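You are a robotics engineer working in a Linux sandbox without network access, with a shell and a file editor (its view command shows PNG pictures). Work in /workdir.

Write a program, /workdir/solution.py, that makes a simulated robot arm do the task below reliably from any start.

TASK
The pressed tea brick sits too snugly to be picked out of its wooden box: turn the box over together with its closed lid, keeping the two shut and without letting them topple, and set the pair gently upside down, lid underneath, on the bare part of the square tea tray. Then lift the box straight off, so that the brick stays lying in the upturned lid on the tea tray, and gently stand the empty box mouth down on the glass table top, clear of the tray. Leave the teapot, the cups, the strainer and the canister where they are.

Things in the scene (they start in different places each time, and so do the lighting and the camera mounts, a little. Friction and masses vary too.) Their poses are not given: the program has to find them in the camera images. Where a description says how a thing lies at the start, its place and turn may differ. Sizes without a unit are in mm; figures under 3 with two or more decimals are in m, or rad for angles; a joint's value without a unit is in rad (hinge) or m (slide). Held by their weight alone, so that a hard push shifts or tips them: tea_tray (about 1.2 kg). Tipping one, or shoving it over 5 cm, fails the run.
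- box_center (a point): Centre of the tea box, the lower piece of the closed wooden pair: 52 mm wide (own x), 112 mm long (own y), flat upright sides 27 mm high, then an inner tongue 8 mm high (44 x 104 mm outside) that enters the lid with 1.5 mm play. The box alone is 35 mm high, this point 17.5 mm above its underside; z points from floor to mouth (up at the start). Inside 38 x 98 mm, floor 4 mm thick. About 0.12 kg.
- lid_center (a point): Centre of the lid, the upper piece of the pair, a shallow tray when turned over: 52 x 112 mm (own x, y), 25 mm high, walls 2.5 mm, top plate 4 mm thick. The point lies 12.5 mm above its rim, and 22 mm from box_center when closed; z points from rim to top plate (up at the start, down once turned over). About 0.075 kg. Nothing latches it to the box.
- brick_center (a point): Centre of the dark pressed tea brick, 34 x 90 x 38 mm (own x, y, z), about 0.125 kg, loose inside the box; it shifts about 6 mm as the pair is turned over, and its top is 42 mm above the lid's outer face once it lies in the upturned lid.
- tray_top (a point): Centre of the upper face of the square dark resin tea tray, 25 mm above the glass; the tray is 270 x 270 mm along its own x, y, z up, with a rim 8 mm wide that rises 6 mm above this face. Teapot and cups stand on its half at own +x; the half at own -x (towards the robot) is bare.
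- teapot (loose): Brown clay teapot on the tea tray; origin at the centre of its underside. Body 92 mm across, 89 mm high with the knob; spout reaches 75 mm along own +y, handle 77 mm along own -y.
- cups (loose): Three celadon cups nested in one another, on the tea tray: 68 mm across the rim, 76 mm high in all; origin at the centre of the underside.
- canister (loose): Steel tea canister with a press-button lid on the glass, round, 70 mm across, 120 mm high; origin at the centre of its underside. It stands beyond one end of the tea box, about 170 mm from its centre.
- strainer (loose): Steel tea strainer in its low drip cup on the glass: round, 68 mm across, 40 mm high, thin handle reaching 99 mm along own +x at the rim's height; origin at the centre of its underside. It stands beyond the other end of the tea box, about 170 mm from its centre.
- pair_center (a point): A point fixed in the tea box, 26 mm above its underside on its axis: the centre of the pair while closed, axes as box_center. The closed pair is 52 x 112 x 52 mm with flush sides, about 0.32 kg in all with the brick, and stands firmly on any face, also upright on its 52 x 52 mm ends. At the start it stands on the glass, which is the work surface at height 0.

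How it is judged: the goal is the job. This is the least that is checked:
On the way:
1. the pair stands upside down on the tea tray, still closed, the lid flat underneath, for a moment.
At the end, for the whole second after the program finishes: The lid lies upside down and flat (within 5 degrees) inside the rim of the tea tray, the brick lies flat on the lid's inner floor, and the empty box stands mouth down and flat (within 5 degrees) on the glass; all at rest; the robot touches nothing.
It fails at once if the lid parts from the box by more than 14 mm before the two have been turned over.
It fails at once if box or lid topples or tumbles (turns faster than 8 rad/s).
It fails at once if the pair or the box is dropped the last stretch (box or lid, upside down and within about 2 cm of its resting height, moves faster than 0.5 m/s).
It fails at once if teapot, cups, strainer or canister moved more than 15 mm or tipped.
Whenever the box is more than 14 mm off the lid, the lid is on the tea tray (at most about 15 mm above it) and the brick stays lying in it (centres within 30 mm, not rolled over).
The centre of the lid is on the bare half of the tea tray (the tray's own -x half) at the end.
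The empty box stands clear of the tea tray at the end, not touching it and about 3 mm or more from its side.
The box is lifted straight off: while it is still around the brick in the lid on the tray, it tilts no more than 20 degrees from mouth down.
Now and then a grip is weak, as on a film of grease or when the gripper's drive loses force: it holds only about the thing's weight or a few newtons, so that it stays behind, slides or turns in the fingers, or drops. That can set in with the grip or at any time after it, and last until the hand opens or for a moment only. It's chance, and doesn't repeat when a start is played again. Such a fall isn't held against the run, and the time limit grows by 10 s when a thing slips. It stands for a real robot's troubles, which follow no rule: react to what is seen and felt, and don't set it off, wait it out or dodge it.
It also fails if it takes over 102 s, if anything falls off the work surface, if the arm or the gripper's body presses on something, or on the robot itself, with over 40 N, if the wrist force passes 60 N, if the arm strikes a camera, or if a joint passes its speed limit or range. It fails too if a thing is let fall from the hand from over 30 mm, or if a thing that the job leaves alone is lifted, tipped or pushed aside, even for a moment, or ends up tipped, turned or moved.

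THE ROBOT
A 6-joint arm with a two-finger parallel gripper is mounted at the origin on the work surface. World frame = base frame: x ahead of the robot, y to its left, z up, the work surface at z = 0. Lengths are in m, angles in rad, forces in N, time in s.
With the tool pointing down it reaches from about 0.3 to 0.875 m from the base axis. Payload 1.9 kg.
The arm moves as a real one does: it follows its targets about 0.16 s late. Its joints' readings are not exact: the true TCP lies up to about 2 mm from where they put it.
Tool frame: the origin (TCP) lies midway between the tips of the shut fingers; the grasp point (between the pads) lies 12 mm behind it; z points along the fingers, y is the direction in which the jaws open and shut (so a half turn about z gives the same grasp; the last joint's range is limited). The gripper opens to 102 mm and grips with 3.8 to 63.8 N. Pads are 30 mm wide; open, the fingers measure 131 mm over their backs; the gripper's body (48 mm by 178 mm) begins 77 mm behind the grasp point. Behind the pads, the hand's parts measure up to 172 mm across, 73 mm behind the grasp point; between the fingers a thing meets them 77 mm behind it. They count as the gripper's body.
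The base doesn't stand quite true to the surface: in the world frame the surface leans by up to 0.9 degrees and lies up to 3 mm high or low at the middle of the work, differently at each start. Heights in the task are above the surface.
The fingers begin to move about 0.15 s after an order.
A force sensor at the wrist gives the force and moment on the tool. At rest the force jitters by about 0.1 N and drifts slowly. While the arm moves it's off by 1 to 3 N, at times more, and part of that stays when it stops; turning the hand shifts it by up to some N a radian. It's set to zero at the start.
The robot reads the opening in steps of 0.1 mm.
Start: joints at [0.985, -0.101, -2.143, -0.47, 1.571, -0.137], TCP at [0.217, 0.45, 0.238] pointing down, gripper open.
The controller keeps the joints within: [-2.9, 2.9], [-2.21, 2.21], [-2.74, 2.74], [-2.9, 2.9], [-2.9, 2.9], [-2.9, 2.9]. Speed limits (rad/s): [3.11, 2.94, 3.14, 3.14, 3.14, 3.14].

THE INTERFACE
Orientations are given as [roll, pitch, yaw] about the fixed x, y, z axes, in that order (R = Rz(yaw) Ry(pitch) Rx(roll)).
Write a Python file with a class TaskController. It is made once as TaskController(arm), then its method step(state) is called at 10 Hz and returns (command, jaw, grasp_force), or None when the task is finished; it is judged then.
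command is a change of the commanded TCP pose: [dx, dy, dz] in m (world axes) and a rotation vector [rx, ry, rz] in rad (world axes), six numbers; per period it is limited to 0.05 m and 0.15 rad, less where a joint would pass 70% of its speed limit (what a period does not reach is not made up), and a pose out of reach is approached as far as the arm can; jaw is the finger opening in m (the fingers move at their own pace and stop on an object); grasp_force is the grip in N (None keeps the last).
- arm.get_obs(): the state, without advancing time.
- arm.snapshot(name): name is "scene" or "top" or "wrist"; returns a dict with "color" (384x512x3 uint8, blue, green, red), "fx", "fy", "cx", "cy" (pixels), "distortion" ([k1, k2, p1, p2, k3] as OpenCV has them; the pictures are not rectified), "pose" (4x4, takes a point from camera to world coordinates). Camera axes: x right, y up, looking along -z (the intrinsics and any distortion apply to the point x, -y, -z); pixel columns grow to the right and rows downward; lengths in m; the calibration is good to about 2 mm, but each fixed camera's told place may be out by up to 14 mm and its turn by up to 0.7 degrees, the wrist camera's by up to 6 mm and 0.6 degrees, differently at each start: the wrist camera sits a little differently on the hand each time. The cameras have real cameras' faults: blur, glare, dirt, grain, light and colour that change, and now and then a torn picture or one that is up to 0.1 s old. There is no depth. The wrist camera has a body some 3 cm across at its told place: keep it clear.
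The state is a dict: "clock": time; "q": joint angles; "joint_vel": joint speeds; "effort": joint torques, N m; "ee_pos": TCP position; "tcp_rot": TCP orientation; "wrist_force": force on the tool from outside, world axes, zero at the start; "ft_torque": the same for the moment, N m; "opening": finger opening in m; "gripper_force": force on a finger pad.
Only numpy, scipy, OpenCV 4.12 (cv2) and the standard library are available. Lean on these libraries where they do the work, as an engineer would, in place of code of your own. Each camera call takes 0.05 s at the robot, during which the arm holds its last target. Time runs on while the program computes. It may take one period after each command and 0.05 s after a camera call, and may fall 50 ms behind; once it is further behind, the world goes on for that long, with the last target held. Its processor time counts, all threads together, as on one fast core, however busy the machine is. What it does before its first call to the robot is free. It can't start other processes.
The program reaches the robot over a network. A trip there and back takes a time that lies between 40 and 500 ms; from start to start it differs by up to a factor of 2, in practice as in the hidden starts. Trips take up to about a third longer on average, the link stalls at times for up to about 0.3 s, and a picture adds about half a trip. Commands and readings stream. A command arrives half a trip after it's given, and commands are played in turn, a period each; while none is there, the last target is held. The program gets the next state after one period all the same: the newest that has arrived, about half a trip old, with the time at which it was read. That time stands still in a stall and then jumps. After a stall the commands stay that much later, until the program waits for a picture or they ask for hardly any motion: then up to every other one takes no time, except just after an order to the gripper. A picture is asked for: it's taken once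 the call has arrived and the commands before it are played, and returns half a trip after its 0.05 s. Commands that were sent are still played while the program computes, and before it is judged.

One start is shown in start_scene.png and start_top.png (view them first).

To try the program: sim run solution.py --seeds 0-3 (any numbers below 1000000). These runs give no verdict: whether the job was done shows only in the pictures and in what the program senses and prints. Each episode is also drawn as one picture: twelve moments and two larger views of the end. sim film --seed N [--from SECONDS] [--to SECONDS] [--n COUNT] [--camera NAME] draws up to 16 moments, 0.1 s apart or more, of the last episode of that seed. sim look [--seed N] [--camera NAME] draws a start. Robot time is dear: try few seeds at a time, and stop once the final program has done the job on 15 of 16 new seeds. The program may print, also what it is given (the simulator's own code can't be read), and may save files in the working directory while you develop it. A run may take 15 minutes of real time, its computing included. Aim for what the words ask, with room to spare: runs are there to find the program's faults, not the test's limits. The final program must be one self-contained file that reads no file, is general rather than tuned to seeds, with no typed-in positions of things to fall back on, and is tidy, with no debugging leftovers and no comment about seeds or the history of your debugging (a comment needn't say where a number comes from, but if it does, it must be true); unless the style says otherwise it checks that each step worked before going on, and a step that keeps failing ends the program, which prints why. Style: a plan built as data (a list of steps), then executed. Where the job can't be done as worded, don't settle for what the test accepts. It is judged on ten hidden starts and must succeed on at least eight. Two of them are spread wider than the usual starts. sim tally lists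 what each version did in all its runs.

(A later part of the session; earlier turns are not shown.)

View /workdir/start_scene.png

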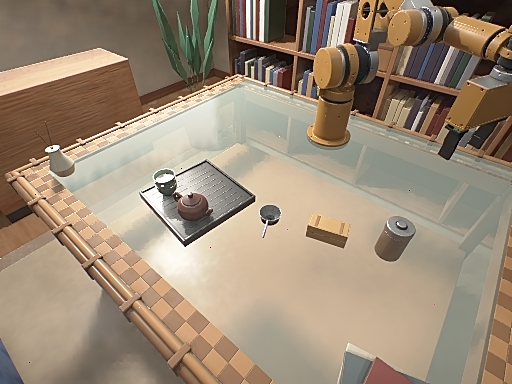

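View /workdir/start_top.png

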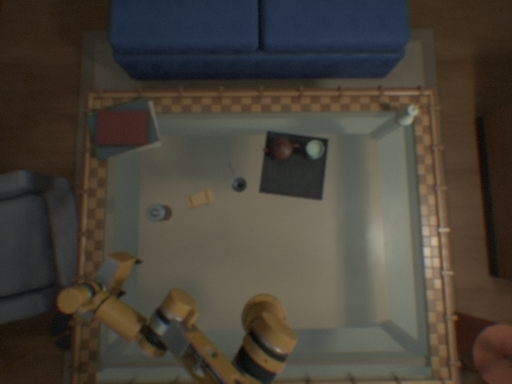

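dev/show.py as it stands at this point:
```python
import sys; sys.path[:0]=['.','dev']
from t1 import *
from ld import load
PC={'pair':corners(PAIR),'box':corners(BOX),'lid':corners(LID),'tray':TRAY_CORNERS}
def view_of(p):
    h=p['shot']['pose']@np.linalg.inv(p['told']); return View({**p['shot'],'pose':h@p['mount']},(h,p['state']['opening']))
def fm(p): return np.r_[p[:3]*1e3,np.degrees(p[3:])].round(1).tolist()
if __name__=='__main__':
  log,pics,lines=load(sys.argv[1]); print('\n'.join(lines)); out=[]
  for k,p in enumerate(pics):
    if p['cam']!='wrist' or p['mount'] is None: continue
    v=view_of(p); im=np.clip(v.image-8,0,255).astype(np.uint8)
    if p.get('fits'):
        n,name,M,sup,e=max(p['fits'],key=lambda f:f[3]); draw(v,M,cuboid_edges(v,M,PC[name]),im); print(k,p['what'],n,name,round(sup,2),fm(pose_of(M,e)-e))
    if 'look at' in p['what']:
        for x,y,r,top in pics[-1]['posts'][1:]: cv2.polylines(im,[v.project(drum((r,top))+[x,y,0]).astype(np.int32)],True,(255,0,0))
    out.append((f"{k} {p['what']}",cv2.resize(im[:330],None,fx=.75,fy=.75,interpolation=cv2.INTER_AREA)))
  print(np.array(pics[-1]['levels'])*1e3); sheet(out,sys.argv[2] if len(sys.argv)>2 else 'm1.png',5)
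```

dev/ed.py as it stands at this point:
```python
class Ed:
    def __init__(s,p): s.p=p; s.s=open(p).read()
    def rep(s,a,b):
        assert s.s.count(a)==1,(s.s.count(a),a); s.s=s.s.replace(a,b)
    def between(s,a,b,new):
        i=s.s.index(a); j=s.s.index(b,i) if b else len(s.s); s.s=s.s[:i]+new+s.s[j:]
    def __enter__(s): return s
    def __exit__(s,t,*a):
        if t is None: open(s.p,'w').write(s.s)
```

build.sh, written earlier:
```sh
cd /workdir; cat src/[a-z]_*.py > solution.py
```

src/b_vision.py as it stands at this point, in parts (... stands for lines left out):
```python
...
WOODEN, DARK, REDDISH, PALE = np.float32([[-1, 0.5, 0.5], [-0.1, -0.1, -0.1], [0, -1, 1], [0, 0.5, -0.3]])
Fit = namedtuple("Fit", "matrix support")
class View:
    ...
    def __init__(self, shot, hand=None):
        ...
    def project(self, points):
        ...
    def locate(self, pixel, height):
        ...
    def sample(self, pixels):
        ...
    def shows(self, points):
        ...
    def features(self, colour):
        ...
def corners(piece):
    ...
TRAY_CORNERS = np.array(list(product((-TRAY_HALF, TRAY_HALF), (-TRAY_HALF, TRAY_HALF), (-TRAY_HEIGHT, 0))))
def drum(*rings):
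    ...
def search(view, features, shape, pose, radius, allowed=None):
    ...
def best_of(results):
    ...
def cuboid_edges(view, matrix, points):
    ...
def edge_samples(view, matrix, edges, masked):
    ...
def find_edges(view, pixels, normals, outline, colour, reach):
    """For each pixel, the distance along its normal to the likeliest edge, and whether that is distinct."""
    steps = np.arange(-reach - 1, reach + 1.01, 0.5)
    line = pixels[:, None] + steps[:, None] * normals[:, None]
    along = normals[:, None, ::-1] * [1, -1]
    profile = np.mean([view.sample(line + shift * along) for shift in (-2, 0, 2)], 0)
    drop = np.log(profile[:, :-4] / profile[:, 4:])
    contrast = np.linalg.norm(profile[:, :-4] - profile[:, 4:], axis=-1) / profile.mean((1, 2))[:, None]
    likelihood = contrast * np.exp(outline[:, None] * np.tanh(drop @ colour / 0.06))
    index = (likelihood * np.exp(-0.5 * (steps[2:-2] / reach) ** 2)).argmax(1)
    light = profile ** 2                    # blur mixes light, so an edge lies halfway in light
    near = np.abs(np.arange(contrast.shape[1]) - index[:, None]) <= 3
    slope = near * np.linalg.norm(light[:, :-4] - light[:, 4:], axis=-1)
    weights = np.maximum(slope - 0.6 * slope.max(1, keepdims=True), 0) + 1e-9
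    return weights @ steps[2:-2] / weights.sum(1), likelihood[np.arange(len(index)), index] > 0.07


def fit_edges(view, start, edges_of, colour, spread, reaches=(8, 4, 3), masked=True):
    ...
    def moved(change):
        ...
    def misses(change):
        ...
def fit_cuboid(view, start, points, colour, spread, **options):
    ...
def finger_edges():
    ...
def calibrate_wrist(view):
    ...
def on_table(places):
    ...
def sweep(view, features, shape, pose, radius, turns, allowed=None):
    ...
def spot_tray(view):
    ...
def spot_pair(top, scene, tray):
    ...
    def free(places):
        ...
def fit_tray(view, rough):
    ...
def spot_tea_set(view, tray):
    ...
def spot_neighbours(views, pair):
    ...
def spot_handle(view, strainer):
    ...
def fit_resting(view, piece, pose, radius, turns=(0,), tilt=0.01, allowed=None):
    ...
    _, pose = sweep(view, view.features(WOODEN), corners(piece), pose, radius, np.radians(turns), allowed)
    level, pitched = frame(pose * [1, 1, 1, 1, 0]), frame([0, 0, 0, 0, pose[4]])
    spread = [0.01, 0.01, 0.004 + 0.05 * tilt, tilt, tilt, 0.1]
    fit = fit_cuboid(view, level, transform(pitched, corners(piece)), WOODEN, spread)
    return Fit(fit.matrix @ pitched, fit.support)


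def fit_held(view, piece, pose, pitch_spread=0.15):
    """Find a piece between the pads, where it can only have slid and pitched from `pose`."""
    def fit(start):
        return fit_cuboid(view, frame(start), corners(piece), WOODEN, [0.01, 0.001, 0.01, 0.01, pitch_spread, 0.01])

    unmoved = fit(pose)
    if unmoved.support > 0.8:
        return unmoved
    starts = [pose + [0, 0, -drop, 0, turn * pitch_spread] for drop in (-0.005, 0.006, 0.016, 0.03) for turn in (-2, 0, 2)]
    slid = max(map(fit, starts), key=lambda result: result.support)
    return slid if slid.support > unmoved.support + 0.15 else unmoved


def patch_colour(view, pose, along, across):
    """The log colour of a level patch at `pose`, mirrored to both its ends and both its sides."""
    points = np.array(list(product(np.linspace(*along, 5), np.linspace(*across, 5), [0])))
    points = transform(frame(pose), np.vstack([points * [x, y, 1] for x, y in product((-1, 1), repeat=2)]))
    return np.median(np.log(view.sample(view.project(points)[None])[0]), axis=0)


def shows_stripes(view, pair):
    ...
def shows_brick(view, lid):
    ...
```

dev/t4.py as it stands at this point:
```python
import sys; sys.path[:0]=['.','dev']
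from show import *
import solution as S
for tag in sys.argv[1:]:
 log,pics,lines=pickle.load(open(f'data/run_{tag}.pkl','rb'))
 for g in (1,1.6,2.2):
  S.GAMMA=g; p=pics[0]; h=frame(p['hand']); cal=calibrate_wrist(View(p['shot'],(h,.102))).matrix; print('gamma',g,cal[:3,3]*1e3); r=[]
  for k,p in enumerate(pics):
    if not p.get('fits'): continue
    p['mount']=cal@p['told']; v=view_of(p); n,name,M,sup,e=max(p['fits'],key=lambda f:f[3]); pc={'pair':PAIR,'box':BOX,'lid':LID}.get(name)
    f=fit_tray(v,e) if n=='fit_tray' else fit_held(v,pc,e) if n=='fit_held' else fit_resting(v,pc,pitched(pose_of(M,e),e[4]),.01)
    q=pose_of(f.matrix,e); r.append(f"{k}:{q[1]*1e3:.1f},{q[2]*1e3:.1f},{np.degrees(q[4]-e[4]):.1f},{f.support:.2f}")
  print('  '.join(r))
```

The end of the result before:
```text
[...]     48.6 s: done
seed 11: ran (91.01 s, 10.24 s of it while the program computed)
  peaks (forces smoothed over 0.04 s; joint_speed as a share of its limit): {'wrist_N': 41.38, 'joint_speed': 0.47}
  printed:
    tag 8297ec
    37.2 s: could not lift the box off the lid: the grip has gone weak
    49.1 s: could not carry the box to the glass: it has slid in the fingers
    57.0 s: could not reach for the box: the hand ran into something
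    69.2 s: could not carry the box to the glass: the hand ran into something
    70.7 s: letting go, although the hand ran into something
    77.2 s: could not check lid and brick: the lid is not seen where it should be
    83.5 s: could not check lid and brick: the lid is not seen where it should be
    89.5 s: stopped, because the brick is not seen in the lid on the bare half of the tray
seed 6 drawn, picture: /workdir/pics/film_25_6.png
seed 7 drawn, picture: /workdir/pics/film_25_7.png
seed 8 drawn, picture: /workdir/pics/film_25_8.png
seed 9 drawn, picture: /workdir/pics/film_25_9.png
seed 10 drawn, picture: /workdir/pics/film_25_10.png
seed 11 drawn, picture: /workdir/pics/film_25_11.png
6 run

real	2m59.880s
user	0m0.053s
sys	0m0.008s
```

```bash
cd /workdir; python3 dev/show.py 8297ec m1.png | cut -c1-130; python3 dev/show.py d3897b m2.png | grep -v "^ *\[" | awk '/box|down|again/' | cut -c1-130
```

View /workdir/m1.png

View /workdir/m2.png

```text
  0.6 survey the table                   True None Fz 0.0
  4.1 look at the tray                   True None Fz 0.2
  6.2 look at the pair                   True [636.3, -257.4, 23.2, 61.2, 0.0] Fz 0.1
  9.1 move up to the pair                True [638.7, -256.3, 25.8, -118.8, 0.0] Fz -0.7
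 10.7 reach for the pair                 True [638.7, -256.3, 25.8, -118.8, 0.0] Fz -0.7
 11.1 grip the pair                      True [639.0, -256.0, 25.6, -118.8, 0.0] Fz -0.7
 12.1 lift the pair                      True [639.0, -256.0, 25.6, -118.8, 0.0] Fz -3.4
 15.0 turn the pair on end               True [556.6, -176.8, 62.1, -107.6, 89.9] Fz -2.8
 17.4 set down the upright pair          True [557.3, -177.2, 54.7, -107.7, 90.0] Fz -0.5
 18.0 let go of the upright pair         True [556.1, -177.3, 54.8, -106.9, 90.0] Fz 0.3
 20.5 swing round to the box's side      True [556.1, -177.3, 54.8, -106.9, 90.0] Fz -0.4
 20.9 grip the upright pair              True [556.2, -177.6, 54.5, -106.9, 90.0] Fz -0.3
 21.9 lift the upright pair              True [556.2, -177.6, 54.5, -106.9, 90.0] Fz -3.7
 26.7 carry the pair over the tray       True [543.7, 191.0, 85.2, -96.0, 89.9] Fz -3.4
 29.7 turn the pair lid down             True [543.9, 191.9, 55.7, -95.8, 179.9] Fz -2.8
 32.2 set down the turned pair           True [544.3, 191.7, 47.4, -95.9, 180.0] Fz -0.5
 32.8 let go of the turned pair          True [540.3, 189.2, 50.2, -92.4, 180.0] Fz 0.4
 34.7 move up to the turned pair         True [544.1, 191.2, 48.3, -96.3, 180.0] Fz -0.1
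 35.0 check that the pair lies lid down  True [544.1, 191.2, 48.3, -96.3, 180.0] Fz -0.1
 36.5 reach for the box                  True [544.1, 191.2, 48.3, -96.3, 180.0] Fz -0.1
 36.9 grip the box                       True [544.4, 191.3, 47.4, -96.3, 180.0] Fz 0.3
 37.2 lift the box off the lid           False [544.4, 191.3, 55.9, -96.3, 180.0] Fz 0.2
 38.1 put down what is in the hand       True [543.7, 189.2, 35.8, -96.2, 180.0] Fz 0.1
 40.1 find the piece again               True [541.1, 188.1, 62.0, -95.6, 180.0] Fz 0.1
 42.7 move up to the box                 True [543.5, 188.4, 57.1, -96.2, 180.0] Fz -0.0
 44.4 reach for the box                  True [543.5, 188.4, 57.1, -96.2, 180.0] Fz 0.4
 44.9 grip the box                       True [543.9, 188.1, 56.1, -96.2, 180.0] Fz 0.3
 46.8 lift the box                       True [543.6, 188.0, 92.3, -96.2, 180.0] Fz -0.8
 49.1 carry the box to the glass         False [421.8, 234.1, 0.0, -96.0, 179.9] Fz -1.0
 50.2 put down what is in the hand       True [422.0, 234.1, -0.1, -95.6, 179.9] Fz 0.2
 52.5 find the piece again               True [509.1, 192.1, 37.9, -95.9, 180.0] Fz 0.5
 55.5 move up to the box                 True [523.1, 190.5, 35.0, -95.9, 180.0] Fz 0.1
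 57.0 reach for the box                  False [523.1, 190.5, 35.0, -95.9, 180.0] Fz 25.1
 57.5 put down what is in the hand       True [523.1, 190.5, 35.0, -95.9, 180.0] Fz 0.3
 59.6 find the piece again               True [526.1, 208.6, 36.3, -95.7, 180.0] Fz 0.4
 62.6 move up to the box                 True [525.3, 193.2, 31.1, -96.2, 180.0] Fz -0.1
 64.5 reach for the box                  True [525.3, 193.2, 31.1, -96.2, 180.0] Fz 0.3
 65.0 grip the box                       True [525.7, 193.6, 29.9, -96.2, 180.0] Fz 0.5
 67.3 lift the box                       True [525.5, 193.3, 92.4, -96.2, 180.0] Fz -1.6
 69.2 carry the box to the glass         False [525.5, 193.3, 92.4, -96.2, 180.0] Fz 40.4
 71.1 put down what is in the hand       True [444.0, 264.7, 37.4, -95.7, 180.2] Fz 0.4
 73.3 find the piece again               True [450.7, 271.4, 15.5, -94.8, 180.0] Fz 0.7
 75.7 check the box                      True [451.1, 271.1, 17.7, -95.3, 180.0] Fz 0.2
 77.2 check lid and brick                False [451.1, 271.1, 17.7, -95.3, 180.0] Fz 0.4
 77.7 put down what is in the hand       True [451.1, 271.1, 17.7, -95.3, 180.0] Fz 0.4
 79.4 find the piece again               True [450.5, 270.9, 15.2, -95.0, 180.0] Fz 0.3
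 82.0 check the box                      True [451.2, 270.8, 17.4, -95.4, 180.0] Fz 0.6
 83.5 check lid and brick                False [451.2, 270.8, 17.4, -95.4, 180.0] Fz -0.3
 83.9 put down what is in the hand       True [451.2, 270.8, 17.4, -95.4, 180.0] Fz 0.3
 85.7 find the piece again               True [450.3, 271.1, 16.5, -94.9, 180.0] Fz 0.1
 88.1 check the box                      True [451.1, 270.9, 18.2, -95.3, 180.0] Fz 0.1
3 look at the tray fit_tray tray 0.99 [17.2, -3.8, -4.2, 0.1, -0.1]
4 look at the pair fit_resting pair 1.0 [12.1, -0.4, -2.8, 1.2, 0.0]
5 move up to the pair fit_resting pair 0.92 [2.4, 1.1, 2.6, 0.0, -0.3]
6 grip the pair fit_held pair 0.89 [0.4, 0.1, -1.1, 0.1, 0.1]
7 turn the pair on end fit_held pair 1.0 [0.4, 0.1, 0.1, -0.0, -0.5]
8 set down the upright pair fit_held pair 1.0 [0.5, 0.4, -0.0, -0.0, -0.9]
9 let go of the upright pair fit_resting pair 0.98 [-1.2, -0.1, 0.1, 0.8, -0.0]
10 grip the upright pair fit_held pair 0.92 [0.2, -0.9, -1.3, -0.5, -0.2]
11 carry the pair over the tray fit_held pair 0.96 [0.4, -0.3, -0.1, -0.7, -0.4]
12 carry the pair over the tray fit_held pair 0.99 [0.4, -0.1, 0.5, -0.7, -0.4]
13 turn the pair lid down fit_held pair 0.87 [0.0, -1.4, -2.0, -0.2, -4.5]
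14 set down the turned pair fit_held pair 0.89 [0.0, -1.1, -1.5, -0.1, -4.1]
15 let go of the turned pair fit_resting pair 0.75 [-4.0, -2.5, 2.8, 3.5, -0.4]
16 move up to the turned pair fit_resting pair 0.96 [3.8, 2.1, -1.9, -3.9, -0.5]
17 grip the box fit_held pair 0.97 [0.4, -0.2, -2.6, -0.2, -1.1]
18 put down what is in the hand fit_held box 0.94 [-0.6, -2.1, -19.9, 0.1, 3.6]
19 put down what is in the hand fit_held box 0.93 [-0.6, -2.1, -19.9, 0.1, 3.7]
20 find the piece again fit_resting box 0.98 [-2.6, -1.1, -18.9, 0.6, 2.7]
21 move up to the box fit_resting box 0.72 [2.4, 0.3, -4.9, -0.6, 0.2]
22 grip the box fit_held box 0.7 [0.3, -1.0, -2.8, -0.1, 0.1]
23 lift the box fit_held box 0.91 [0.3, 0.2, -0.5, 0.0, 1.6]
24 carry the box to the glass fit_held box 0.98 [0.2, 5.6, -21.3, -0.4, -4.0]
25 carry the box to the glass fit_held box 0.95 [0.2, 5.6, -21.5, -0.4, -3.9]
26 put down what is in the hand fit_held box 0.99 [-0.4, 0.1, 0.3, -0.4, -3.8]
27 find the piece again fit_resting box 0.78 [87.1, -41.9, -17.8, -0.3, -0.1]
28 move up to the box fit_resting box 0.65 [14.0, -1.6, -2.9, 0.0, -0.1]
29 find the piece again fit_resting box 0.95 [2.9, 18.1, -2.7, 0.2, 5.8]
30 move up to the box fit_resting box 1.0 [-0.7, -15.4, -5.2, -0.5, 0.2]
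31 grip the box fit_held box 0.74 [0.4, 0.4, -3.1, -0.1, -0.2]
32 lift the box fit_held box 0.93 [0.4, 0.3, -2.3, -0.3, -5.2]
33 put down what is in the hand fit_held box 0.93 [0.4, 0.6, -2.7, -0.3, -5.5]
34 find the piece again fit_resting box 0.85 [6.7, 6.8, 2.0, 0.9, 4.6]
35 check the box fit_resting box 0.72 [0.4, -0.3, 2.2, -0.4, 0.2]
36 check lid and brick fit_resting lid 0.52 [-17.0, 18.4, 4.0, 0.5, 0.1]
37 check lid and brick fit_resting lid 0.43 [-16.6, 24.6, 1.1, 0.5, 0.0]
38 find the piece again fit_resting box 0.88 [-0.6, -0.2, 1.7, 0.2, 5.1]
39 check the box fit_resting box 0.7 [0.7, -0.2, 2.2, -0.4, 0.2]
40 check lid and brick fit_resting lid 0.51 [-17.1, 18.4, 3.9, 0.4, 0.1]
41 check lid and brick fit_resting lid 0.43 [-16.6, 25.0, 0.9, 0.5, -0.0]
42 find the piece again fit_resting box 0.86 [-0.8, 0.3, 3.0, 0.5, 5.9]
43 check the box fit_resting box 0.67 [0.7, -0.2, 1.8, -0.4, 0.2]
44 check lid and brick fit_resting lid 0.57 [-17.1, 18.4, 3.5, 0.4, 0.1]
[[ 620.96  142.84   -4.24    2.  ]
 [ 636.29 -257.37   -2.84    4.  ]
 [ 639.05 -255.96   -0.4     1.5 ]
 [ 557.26 -177.22   -1.25    1.5 ]
 [ 556.17 -177.58   -1.49    1.5 ]
 [ 544.31  191.67   -3.61    1.5 ]
 [ 544.41  191.34   -3.64    1.5 ]
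 [ 543.94  188.12   -3.39    1.5 ]]
 19.8 set down the upright pair          True [586.4, -186.3, 56.6, -107.7, 90.0] Fz 0.3
 23.5 swing round to the box's side      True [586.1, -186.2, 55.6, -107.5, 90.0] Fz 0.9
 33.2 turn the pair lid down             True [521.1, 120.7, 60.1, -102.3, 179.9] Fz -3.8
 35.3 set down the turned pair           True [521.7, 120.8, 54.6, -102.3, 180.0] Fz 0.2
 38.6 check that the pair lies lid down  True [522.2, 118.5, 54.1, -101.5, 180.0] Fz -0.1
 40.1 reach for the box                  True [522.2, 118.5, 54.1, -101.5, 180.0] Fz -0.2
 40.6 grip the box                       True [522.5, 118.5, 53.8, -101.5, 180.0] Fz 0.1
 42.5 lift the box off the lid           True [522.2, 118.5, 98.5, -101.5, 180.0] Fz -1.2
 45.3 carry the box to the glass         False [381.0, 202.4, 3.6, -102.7, 166.0] Fz -1.1
 56.3 put down what is in the hand       True [382.2, 203.1, 9.0, -102.3, 180.0] Fz -0.2
 58.8 find the piece again               True [382.8, 197.4, 16.0, -103.8, 180.0] Fz 0.1
 61.9 check the box                      True [382.4, 197.1, 18.3, -102.6, 180.0] Fz -0.0
8 set down the upright pair fit_held pair 0.98 [0.2, -0.2, -0.9, 0.1, 1.0]
13 turn the pair lid down fit_held pair 0.93 [-0.0, -1.6, -1.9, 0.6, -2.6]
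14 set down the turned pair fit_held pair 0.92 [-0.1, -1.5, -1.6, 0.6, -2.3]
17 grip the box fit_held pair 0.69 [0.2, -0.3, -1.2, 0.1, 0.2]
18 lift the box off the lid fit_held box 0.84 [0.2, -1.9, -0.5, 0.0, 1.2]
19 carry the box to the glass fit_held box 0.76 [0.1, 2.2, -26.8, -0.4, -13.9]
20 carry the box to the glass fit_held box 0.75 [0.0, 1.9, -25.1, -0.4, -13.9]
21 put down what is in the hand fit_held box 0.71 [-0.4, 0.3, -1.3, -0.5, 0.1]
22 put down what is in the hand fit_held box 0.79 [-0.3, 0.1, 0.4, -0.5, 0.1]
23 put down what is in the hand fit_held box 0.78 [-0.3, 0.3, 0.6, -0.5, 0.5]
24 put down what is in the hand fit_held box 0.79 [-0.3, 0.2, 0.8, -0.5, 0.5]
25 put down what is in the hand fit_held box 0.77 [-0.4, -0.3, 1.0, -0.5, -0.4]
26 find the piece again fit_resting box 0.84 [0.6, -5.7, -5.1, -1.5, 1.7]
27 check the box fit_resting box 0.71 [-0.4, -0.2, 2.3, 1.2, 0.2]
```

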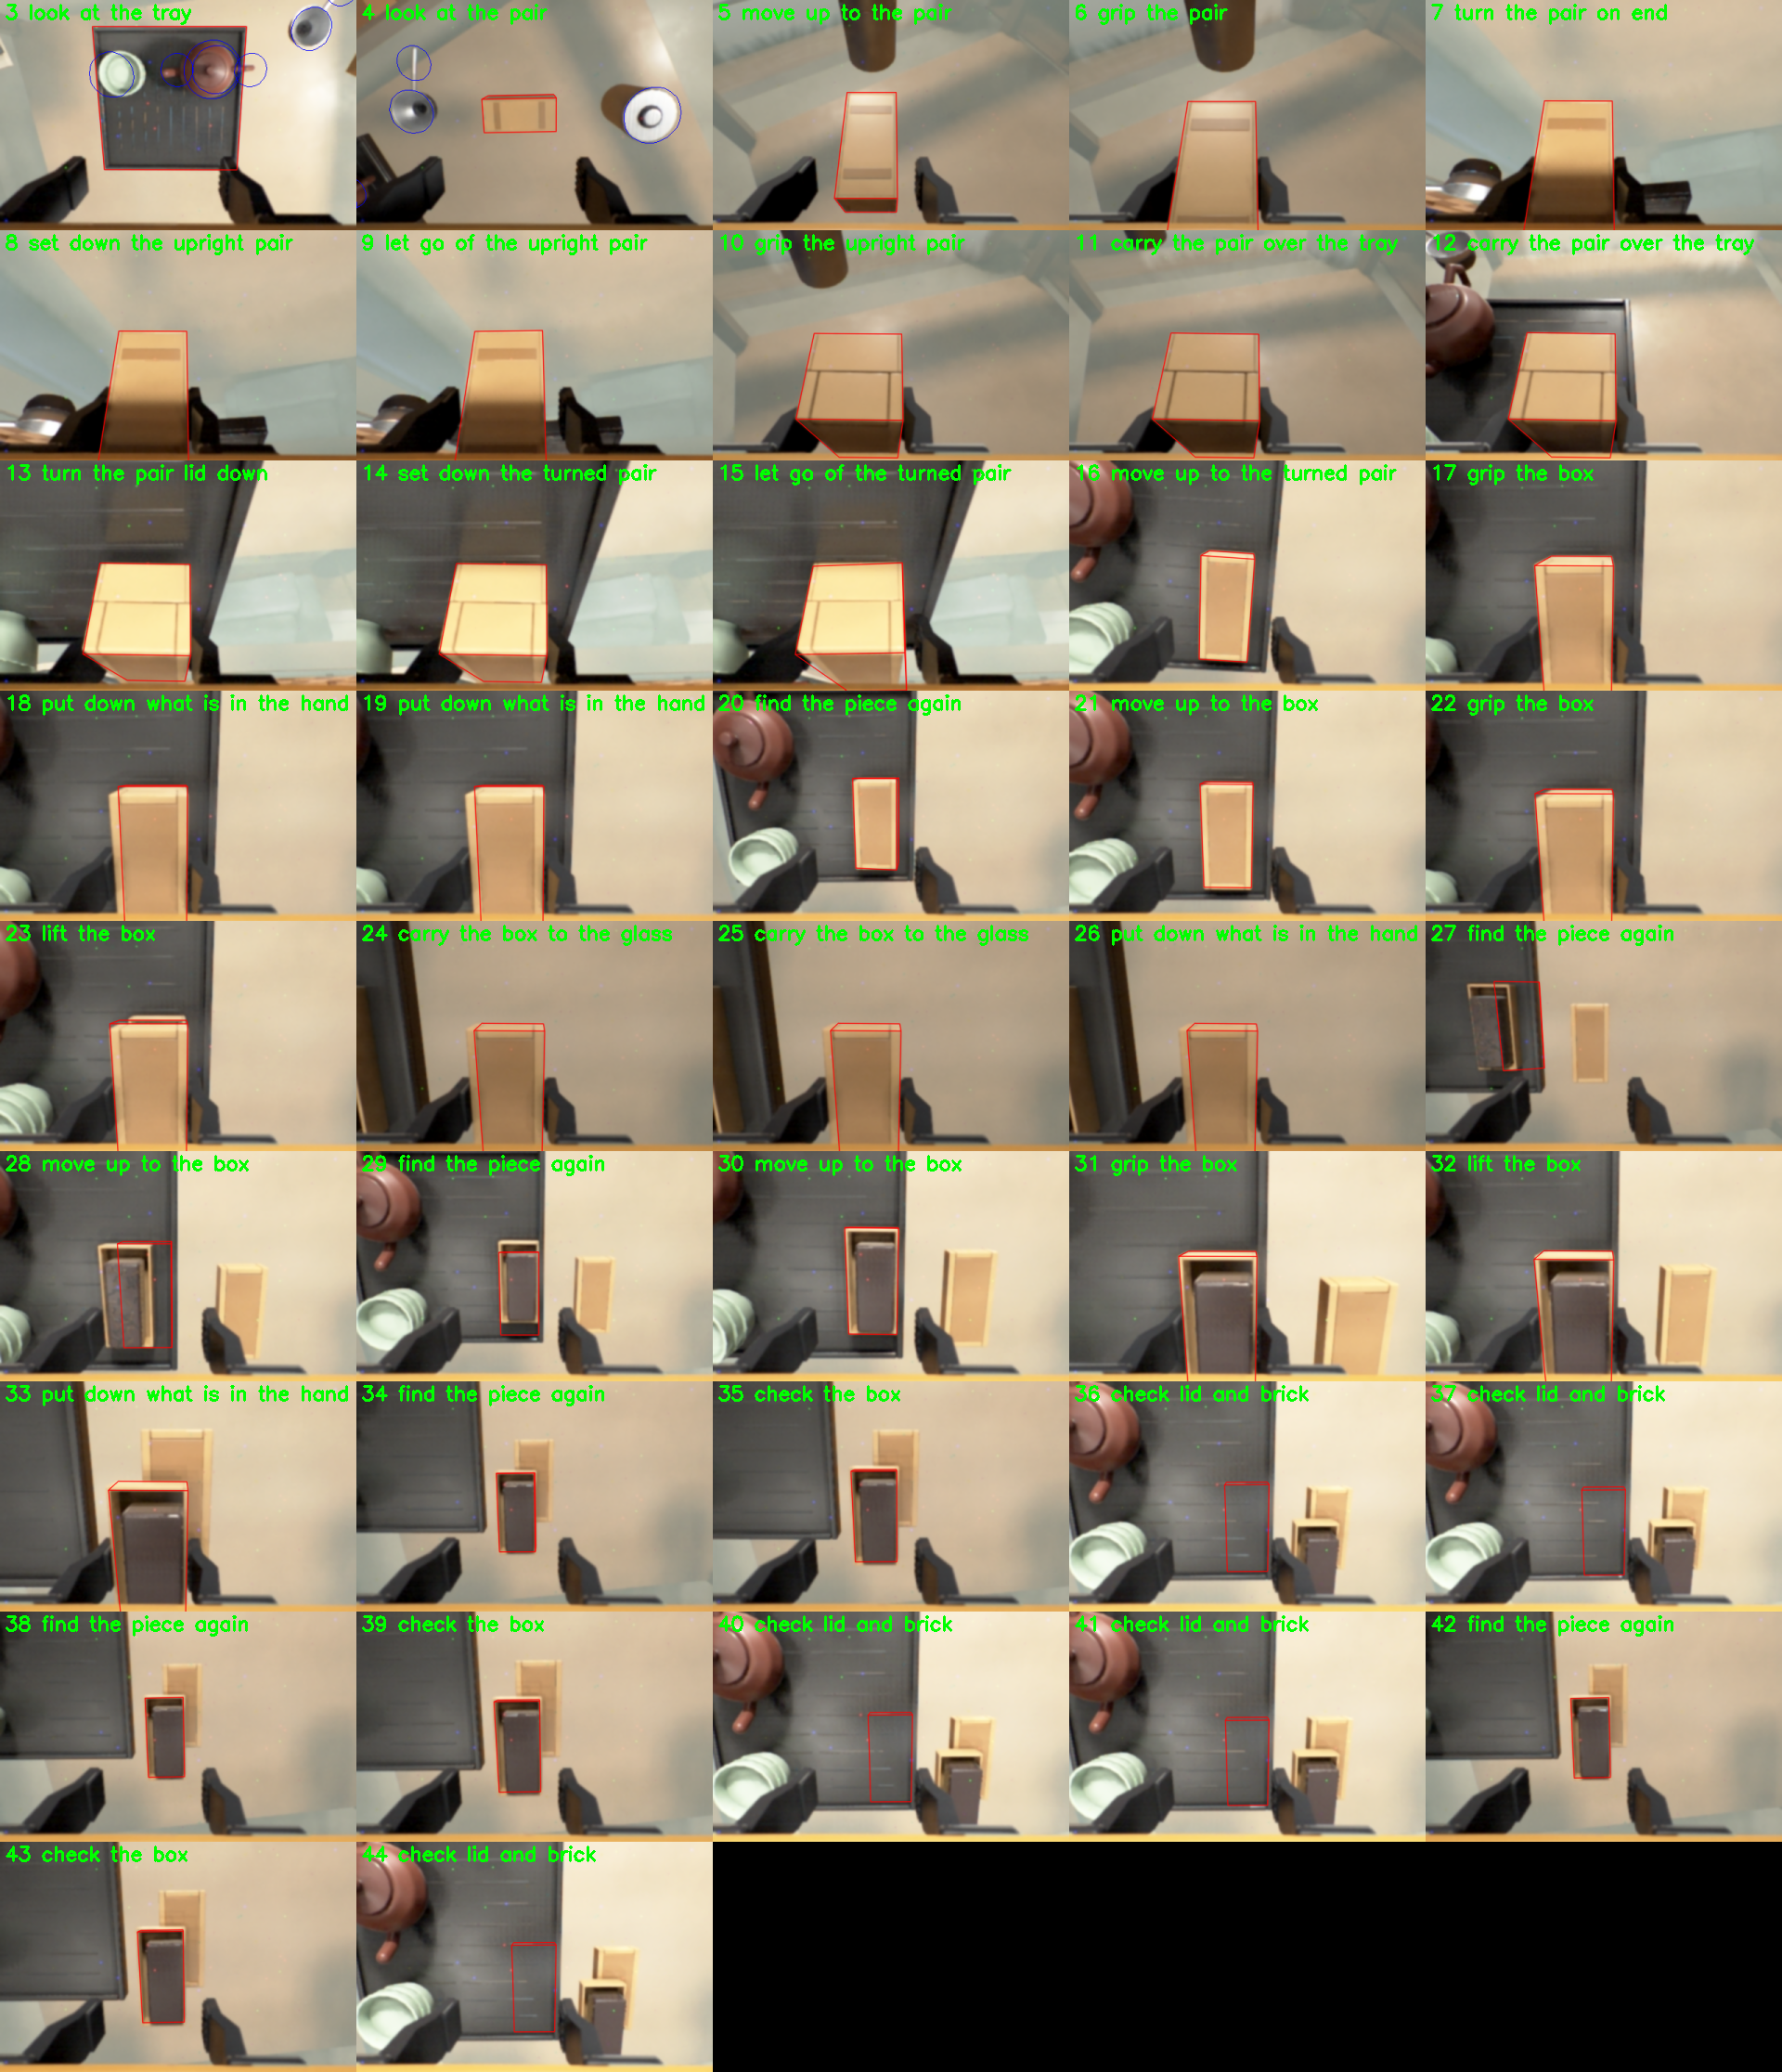

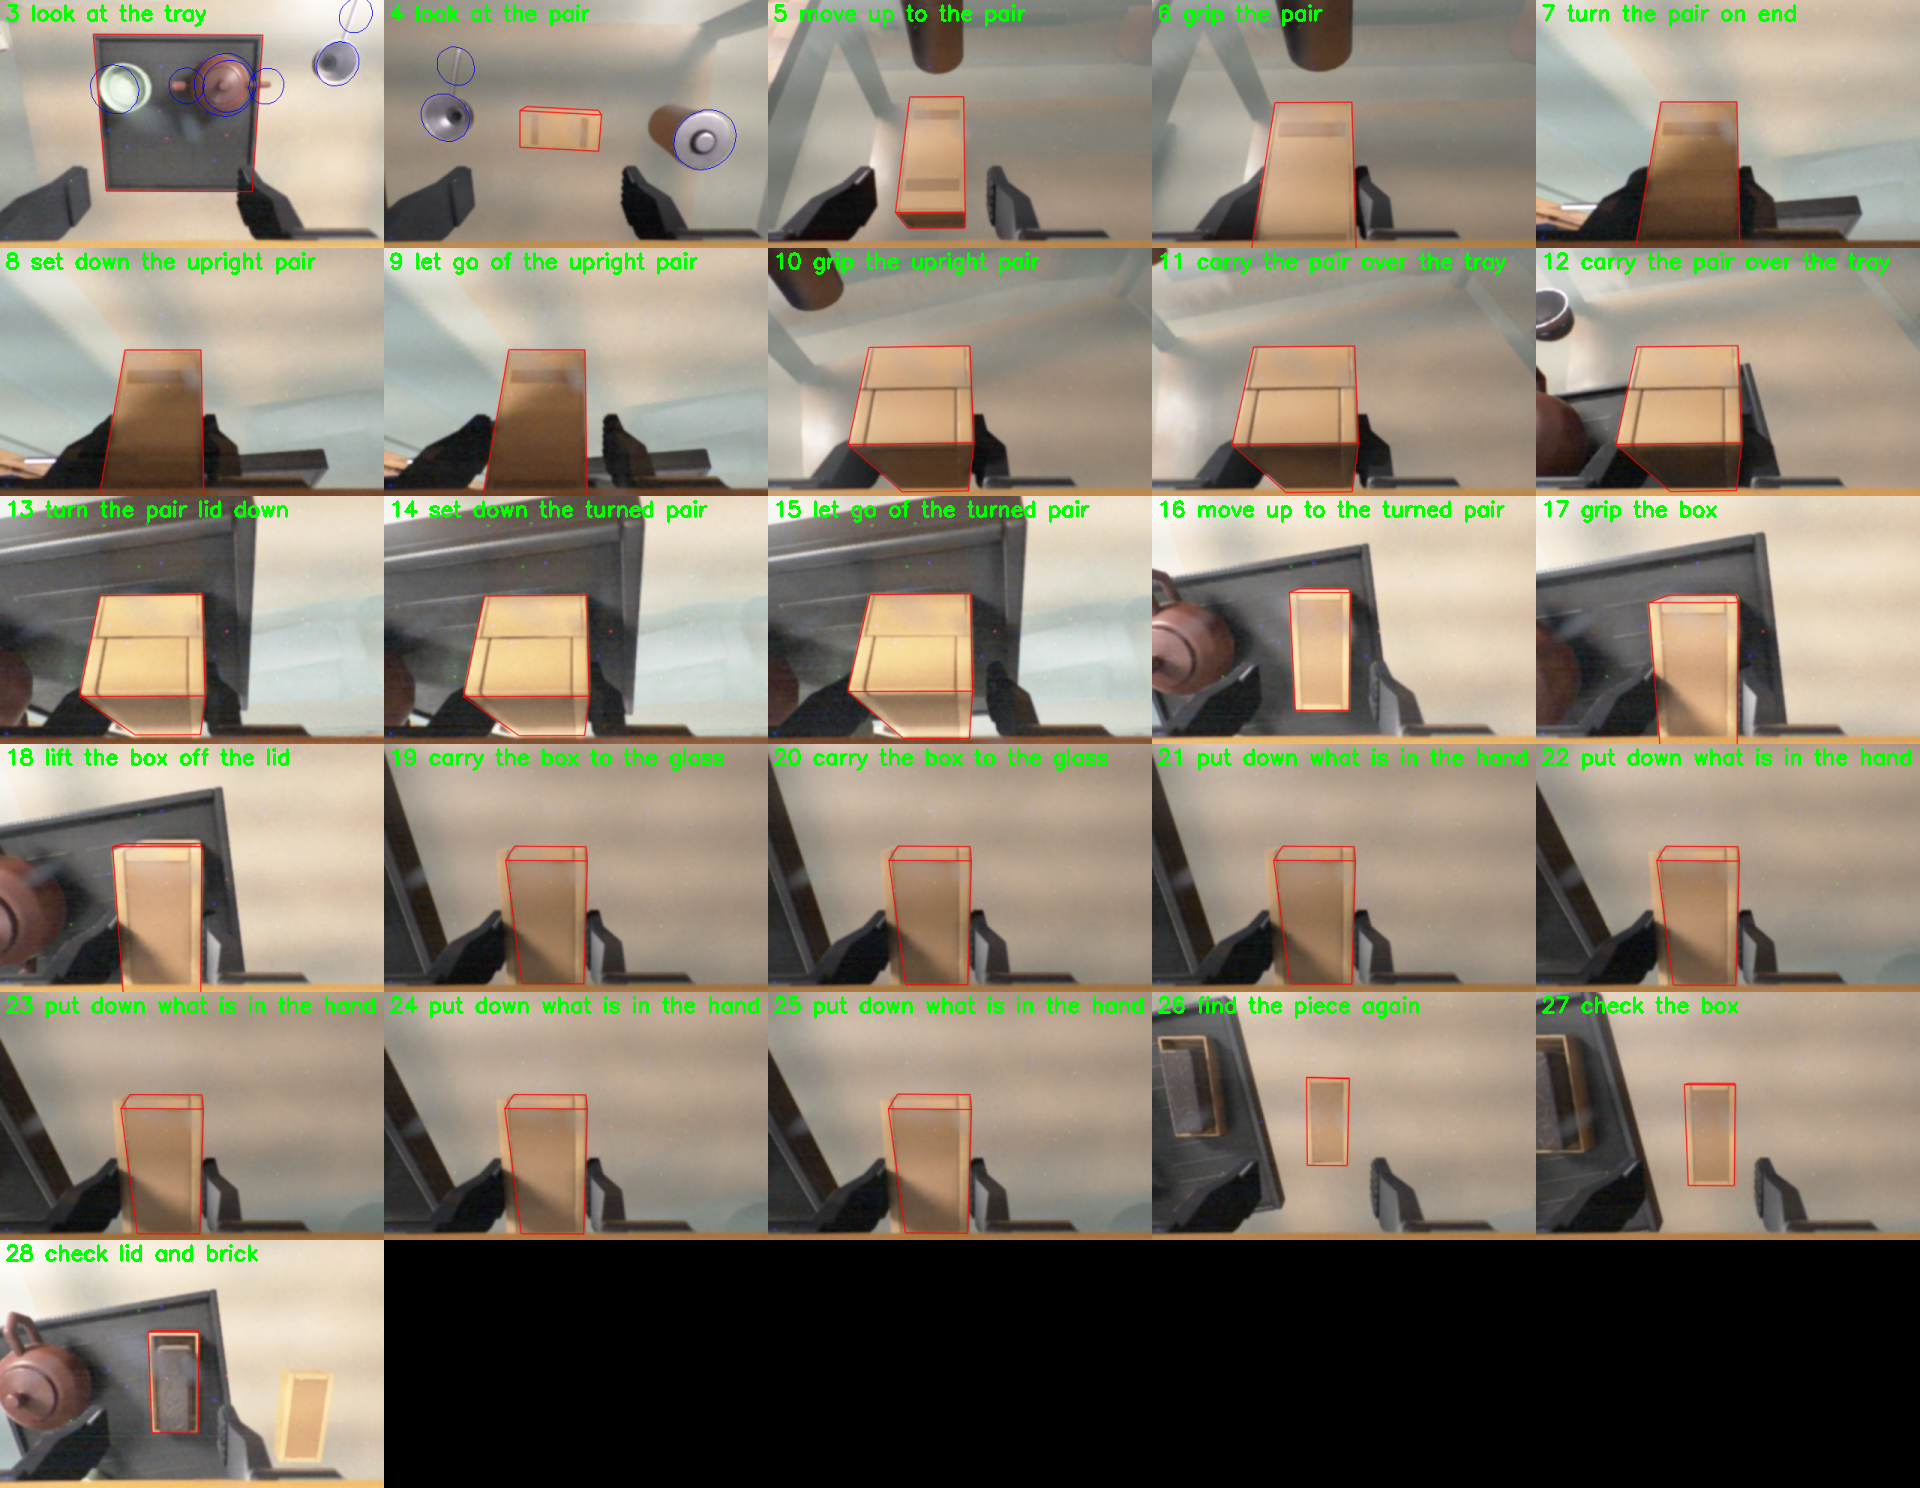

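```bash
cd /workdir; python3 - <<'E'
import sys; sys.path.insert(0,'dev')
from ed import Ed
with Ed('src/b_vision.py') as e:
    e.between("    drop = np.log(profile","    light = profile",'''    drop = np.log(profile[:, :-4] / profile[:, 4:]) @ colour
    contrast = np.linalg.norm(profile[:, :-4] - profile[:, 4:], axis=-1) / profile.mean((1, 2))[:, None]
    likelihood = contrast * np.exp(outline[:, None] * np.tanh(drop / 0.04))
    index = (likelihood * np.exp(-0.5 * (steps[2:-2] / reach) ** 2)).argmax(1)
''')
    e.rep('''    return weights @ steps[2:-2] / weights.sum(1), likelihood[np.arange(len(index)), index] > 0.07''','''    drop, contrast, likelihood = (values[np.arange(len(index)), index] for values in (drop, contrast, likelihood))
    right_way = (outline == 0) | (drop > np.where(contrast > 0.5, -0.04, 0.01))
    return weights @ steps[2:-2] / weights.sum(1), right_way & (likelihood > 0.06)''')
    e.between("def fit_held","def patch_colour",'''def fit_held(view, piece, pose, possible, pitch_spread=0.15):
    """Find a piece between the pads, where it can only have slid and pitched from `pose` to a possible pose."""
    def fit(start):
        result = fit_cuboid(view, frame(start), corners(piece), WOODEN, [0.01, 0.001, 0.01, 0.01, pitch_spread, 0.01])
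        return result if possible(pose_of(result.matrix, pose)) else Fit(frame(pose), 0.0)

    unmoved = fit(pose)
    if unmoved.support > 0.7:
        return unmoved
    starts = [pose + [0, 0, -drop, 0, turn * pitch_spread] for drop in (-0.005, 0.006, 0.016, 0.03) for turn in (-2, 0, 2)]
    slid = max(map(fit, starts), key=lambda result: result.support)
    return slid if slid.support > unmoved.support + 0.15 else unmoved


''')
E
sh dev/build.sh; cat > dev/t5.py <<'E'
import sys; sys.path[:0]=['.','dev']
from show import *
import glob
PCS={'pair':PAIR,'box':BOX,'lid':LID}
rows={}
for tag in ['old1','7027d8','4a119d','7f3abe','0701e9','d3897b','980aaf','e64256','998a20','5d02f2','8297ec']:
  log,pics,lines=load(tag)
  for k,p in enumerate(pics):
    if not p.get('fits') or (tag=='8297ec' and k>24) or (tag=='d3897b' and 20<=k<=25) or 'again' in p['what']: continue
    n,name,M,sup,e=p['fits'][0]; v=view_of(p)
    if tag=='old1' and k in(20,21) or (tag,k)==('8297ec',19): continue
    f=fit_tray(v,e) if n=='fit_tray' else fit_held(v,PCS[name],e,lambda q:True) if n=='fit_held' else fit_resting(v,PCS[name],pitched(pose_of(M,e),e[4]),.015)
    d=pose_of(f.matrix,e)-(e if n=='fit_held' else pose_of(M,e))
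    rows.setdefault((p['what'],n,name),[]).append((f.support,np.linalg.norm(d[:3])*1e3,abs(np.degrees(d[4])),tag,k))
for key,r in rows.items():
    a=np.array([x[:3] for x in r]); print(f"{key[0]:30s}{key[1]:12s}{key[2]:5s} n={len(r):2d} sup min {a[:,0].min():.2f} med {np.median(a[:,0]):.2f}  dpos max {a[:,1].max():.1f} med {np.median(a[:,1]):.1f} dpitch max {a[:,2].max():.1f}",[(x[3],x[4],round(x[0],2)) for x in r if x[0]<.7 or x[1]>5])
E
python3 dev/t5.py
```

```text
look at the tray              fit_tray    tray  n=11 sup min 0.95 med 0.99  dpos max 1.9 med 0.0 dpitch max 0.0 []
look at the pair              fit_resting pair  n=11 sup min 0.74 med 0.96  dpos max 1.5 med 0.5 dpitch max 0.0 []
move up to the pair           fit_resting pair  n=13 sup min 0.81 med 0.92  dpos max 2.6 med 0.1 dpitch max 0.4 []
grip the pair                 fit_held    pair  n=13 sup min 0.86 med 0.94  dpos max 3.9 med 1.5 dpitch max 5.7 []
turn the pair on end          fit_held    pair  n=11 sup min 0.90 med 0.98  dpos max 4.9 med 0.8 dpitch max 1.5 []
set down the upright pair     fit_held    pair  n=11 sup min 0.91 med 0.98  dpos max 5.0 med 0.9 dpitch max 1.5 []
let go of the upright pair    fit_resting pair  n=11 sup min 0.85 med 0.98  dpos max 1.5 med 0.1 dpitch max 0.1 []
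grip the upright pair         fit_held    pair  n=11 sup min 0.60 med 0.93  dpos max 5.0 med 2.4 dpitch max 1.4 [('7f3abe', 10, 0.78), ('5d02f2', 10, 0.6)]
carry the pair over the tray  fit_held    pair  n=17 sup min 0.84 med 0.95  dpos max 2.2 med 1.0 dpitch max 1.5 []
turn the pair lid down        fit_held    pair  n=11 sup min 0.83 med 0.91  dpos max 2.6 med 1.7 dpitch max 4.5 []
set down the turned pair      fit_held    pair  n=11 sup min 0.79 med 0.89  dpos max 2.7 med 1.5 dpitch max 4.0 []
let go of the turned pair     fit_resting pair  n=11 sup min 0.70 med 0.89  dpos max 0.9 med 0.1 dpitch max 0.3 [('old1', 14, 0.7)]
check that the pair lies lid downfit_resting pair  n= 1 sup min 0.99 med 0.99  dpos max 1.3 med 1.3 dpitch max 0.1 []
move up to the box            fit_resting box   n= 3 sup min 0.72 med 0.84  dpos max 1.6 med 1.3 dpitch max 0.1 []
grip the box                  fit_held    box   n= 3 sup min 0.79 med 0.81  dpos max 5.0 med 2.6 dpitch max 5.9 [('old1', 17, 0.79)]
lift the box                  fit_held    box   n= 3 sup min 0.75 med 0.82  dpos max 2.7 med 2.4 dpitch max 3.4 []
carry the box to the glass    fit_held    box   n=11 sup min 0.61 med 0.84  dpos max 5.0 med 2.1 dpitch max 7.2 [('d3897b', 19, 0.61)]
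check the box                 fit_resting box   n=10 sup min 0.69 med 0.85  dpos max 5.6 med 1.4 dpitch max 0.3 [('4a119d', 21, 0.69), ('7f3abe', 25, 0.84)]
check lid and brick           fit_resting lid   n=10 sup min 0.76 med 0.87  dpos max 6.2 med 0.5 dpitch max 0.1 [('5d02f2', 23, 0.87)]
put down what is in the hand  fit_held    pair  n= 2 sup min 0.93 med 0.95  dpos max 0.7 med 0.6 dpitch max 1.6 []
move up to the turned pair    fit_resting pair  n=10 sup min 0.84 med 0.86  dpos max 1.3 med 0.3 dpitch max 0.2 []
grip the box                  fit_held    pair  n=10 sup min 0.71 med 0.87  dpos max 3.1 med 2.3 dpitch max 6.2 []
lift the box off the lid      fit_held    box   n= 8 sup min 0.77 med 0.84  dpos max 4.5 med 2.4 dpitch max 5.2 []
set down the box              fit_held    box   n= 8 sup min 0.79 med 0.88  dpos max 4.9 med 2.0 dpitch max 5.2 []
let go of the box             fit_resting box   n= 8 sup min 0.43 med 0.80  dpos max 14.7 med 0.1 dpitch max 0.7 [('0701e9', 20, 0.66), ('980aaf', 21, 0.69), ('e64256', 21, 0.43)]
put down what is in the hand  fit_held    box   n= 2 sup min 0.80 med 0.84  dpos max 4.8 med 3.9 dpitch max 8.7 []
```

```bash
cd /workdir; cat > dev/t6.py <<'E'
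import sys; sys.path[:0]=['.','dev']
from show import *
PCS={'pair':PAIR,'box':BOX,'lid':LID}; out=[]
for a in sys.argv[1:]:
    tag,k=a.split(':'); p=load(tag)[1][int(k)]; n,name,M,sup,e=p['fits'][0]; v=view_of(p)
    f=fit_held(v,PCS[name],e,lambda q:True) if n=='fit_held' else fit_resting(v,PCS[name],pitched(pose_of(M,e),e[4]),.015)
    im=cv2.resize(p['shot']['color'],None,fx=3,fy=3,interpolation=cv2.INTER_CUBIC)
    pts,nr,ol=edge_samples(v,f.matrix,cuboid_edges(v,f.matrix,corners(PCS[name])),True); px=v.project(transform(f.matrix,pts)); d,ok=find_edges(v,px,nr,ol,WOODEN,3)
    for u,n_,d_,o in zip(px,nr,d,ok):
        cv2.circle(im,(u*3+1).astype(int),1,(255,0,0),-1); cv2.circle(im,((u+n_*d_)*3+1).astype(int),2,(0,255,0) if o else (0,0,255),-1)
    out.append((a+f' {f.support:.2f}',im[300:990,330:900]))
sheet(out,'m1.png',3)
E
python3 dev/t6.py e64256:21 d3897b:19 5d02f2:10 0701e9:20 4a119d:21 8297ec:24
```

View /workdir/m1.png

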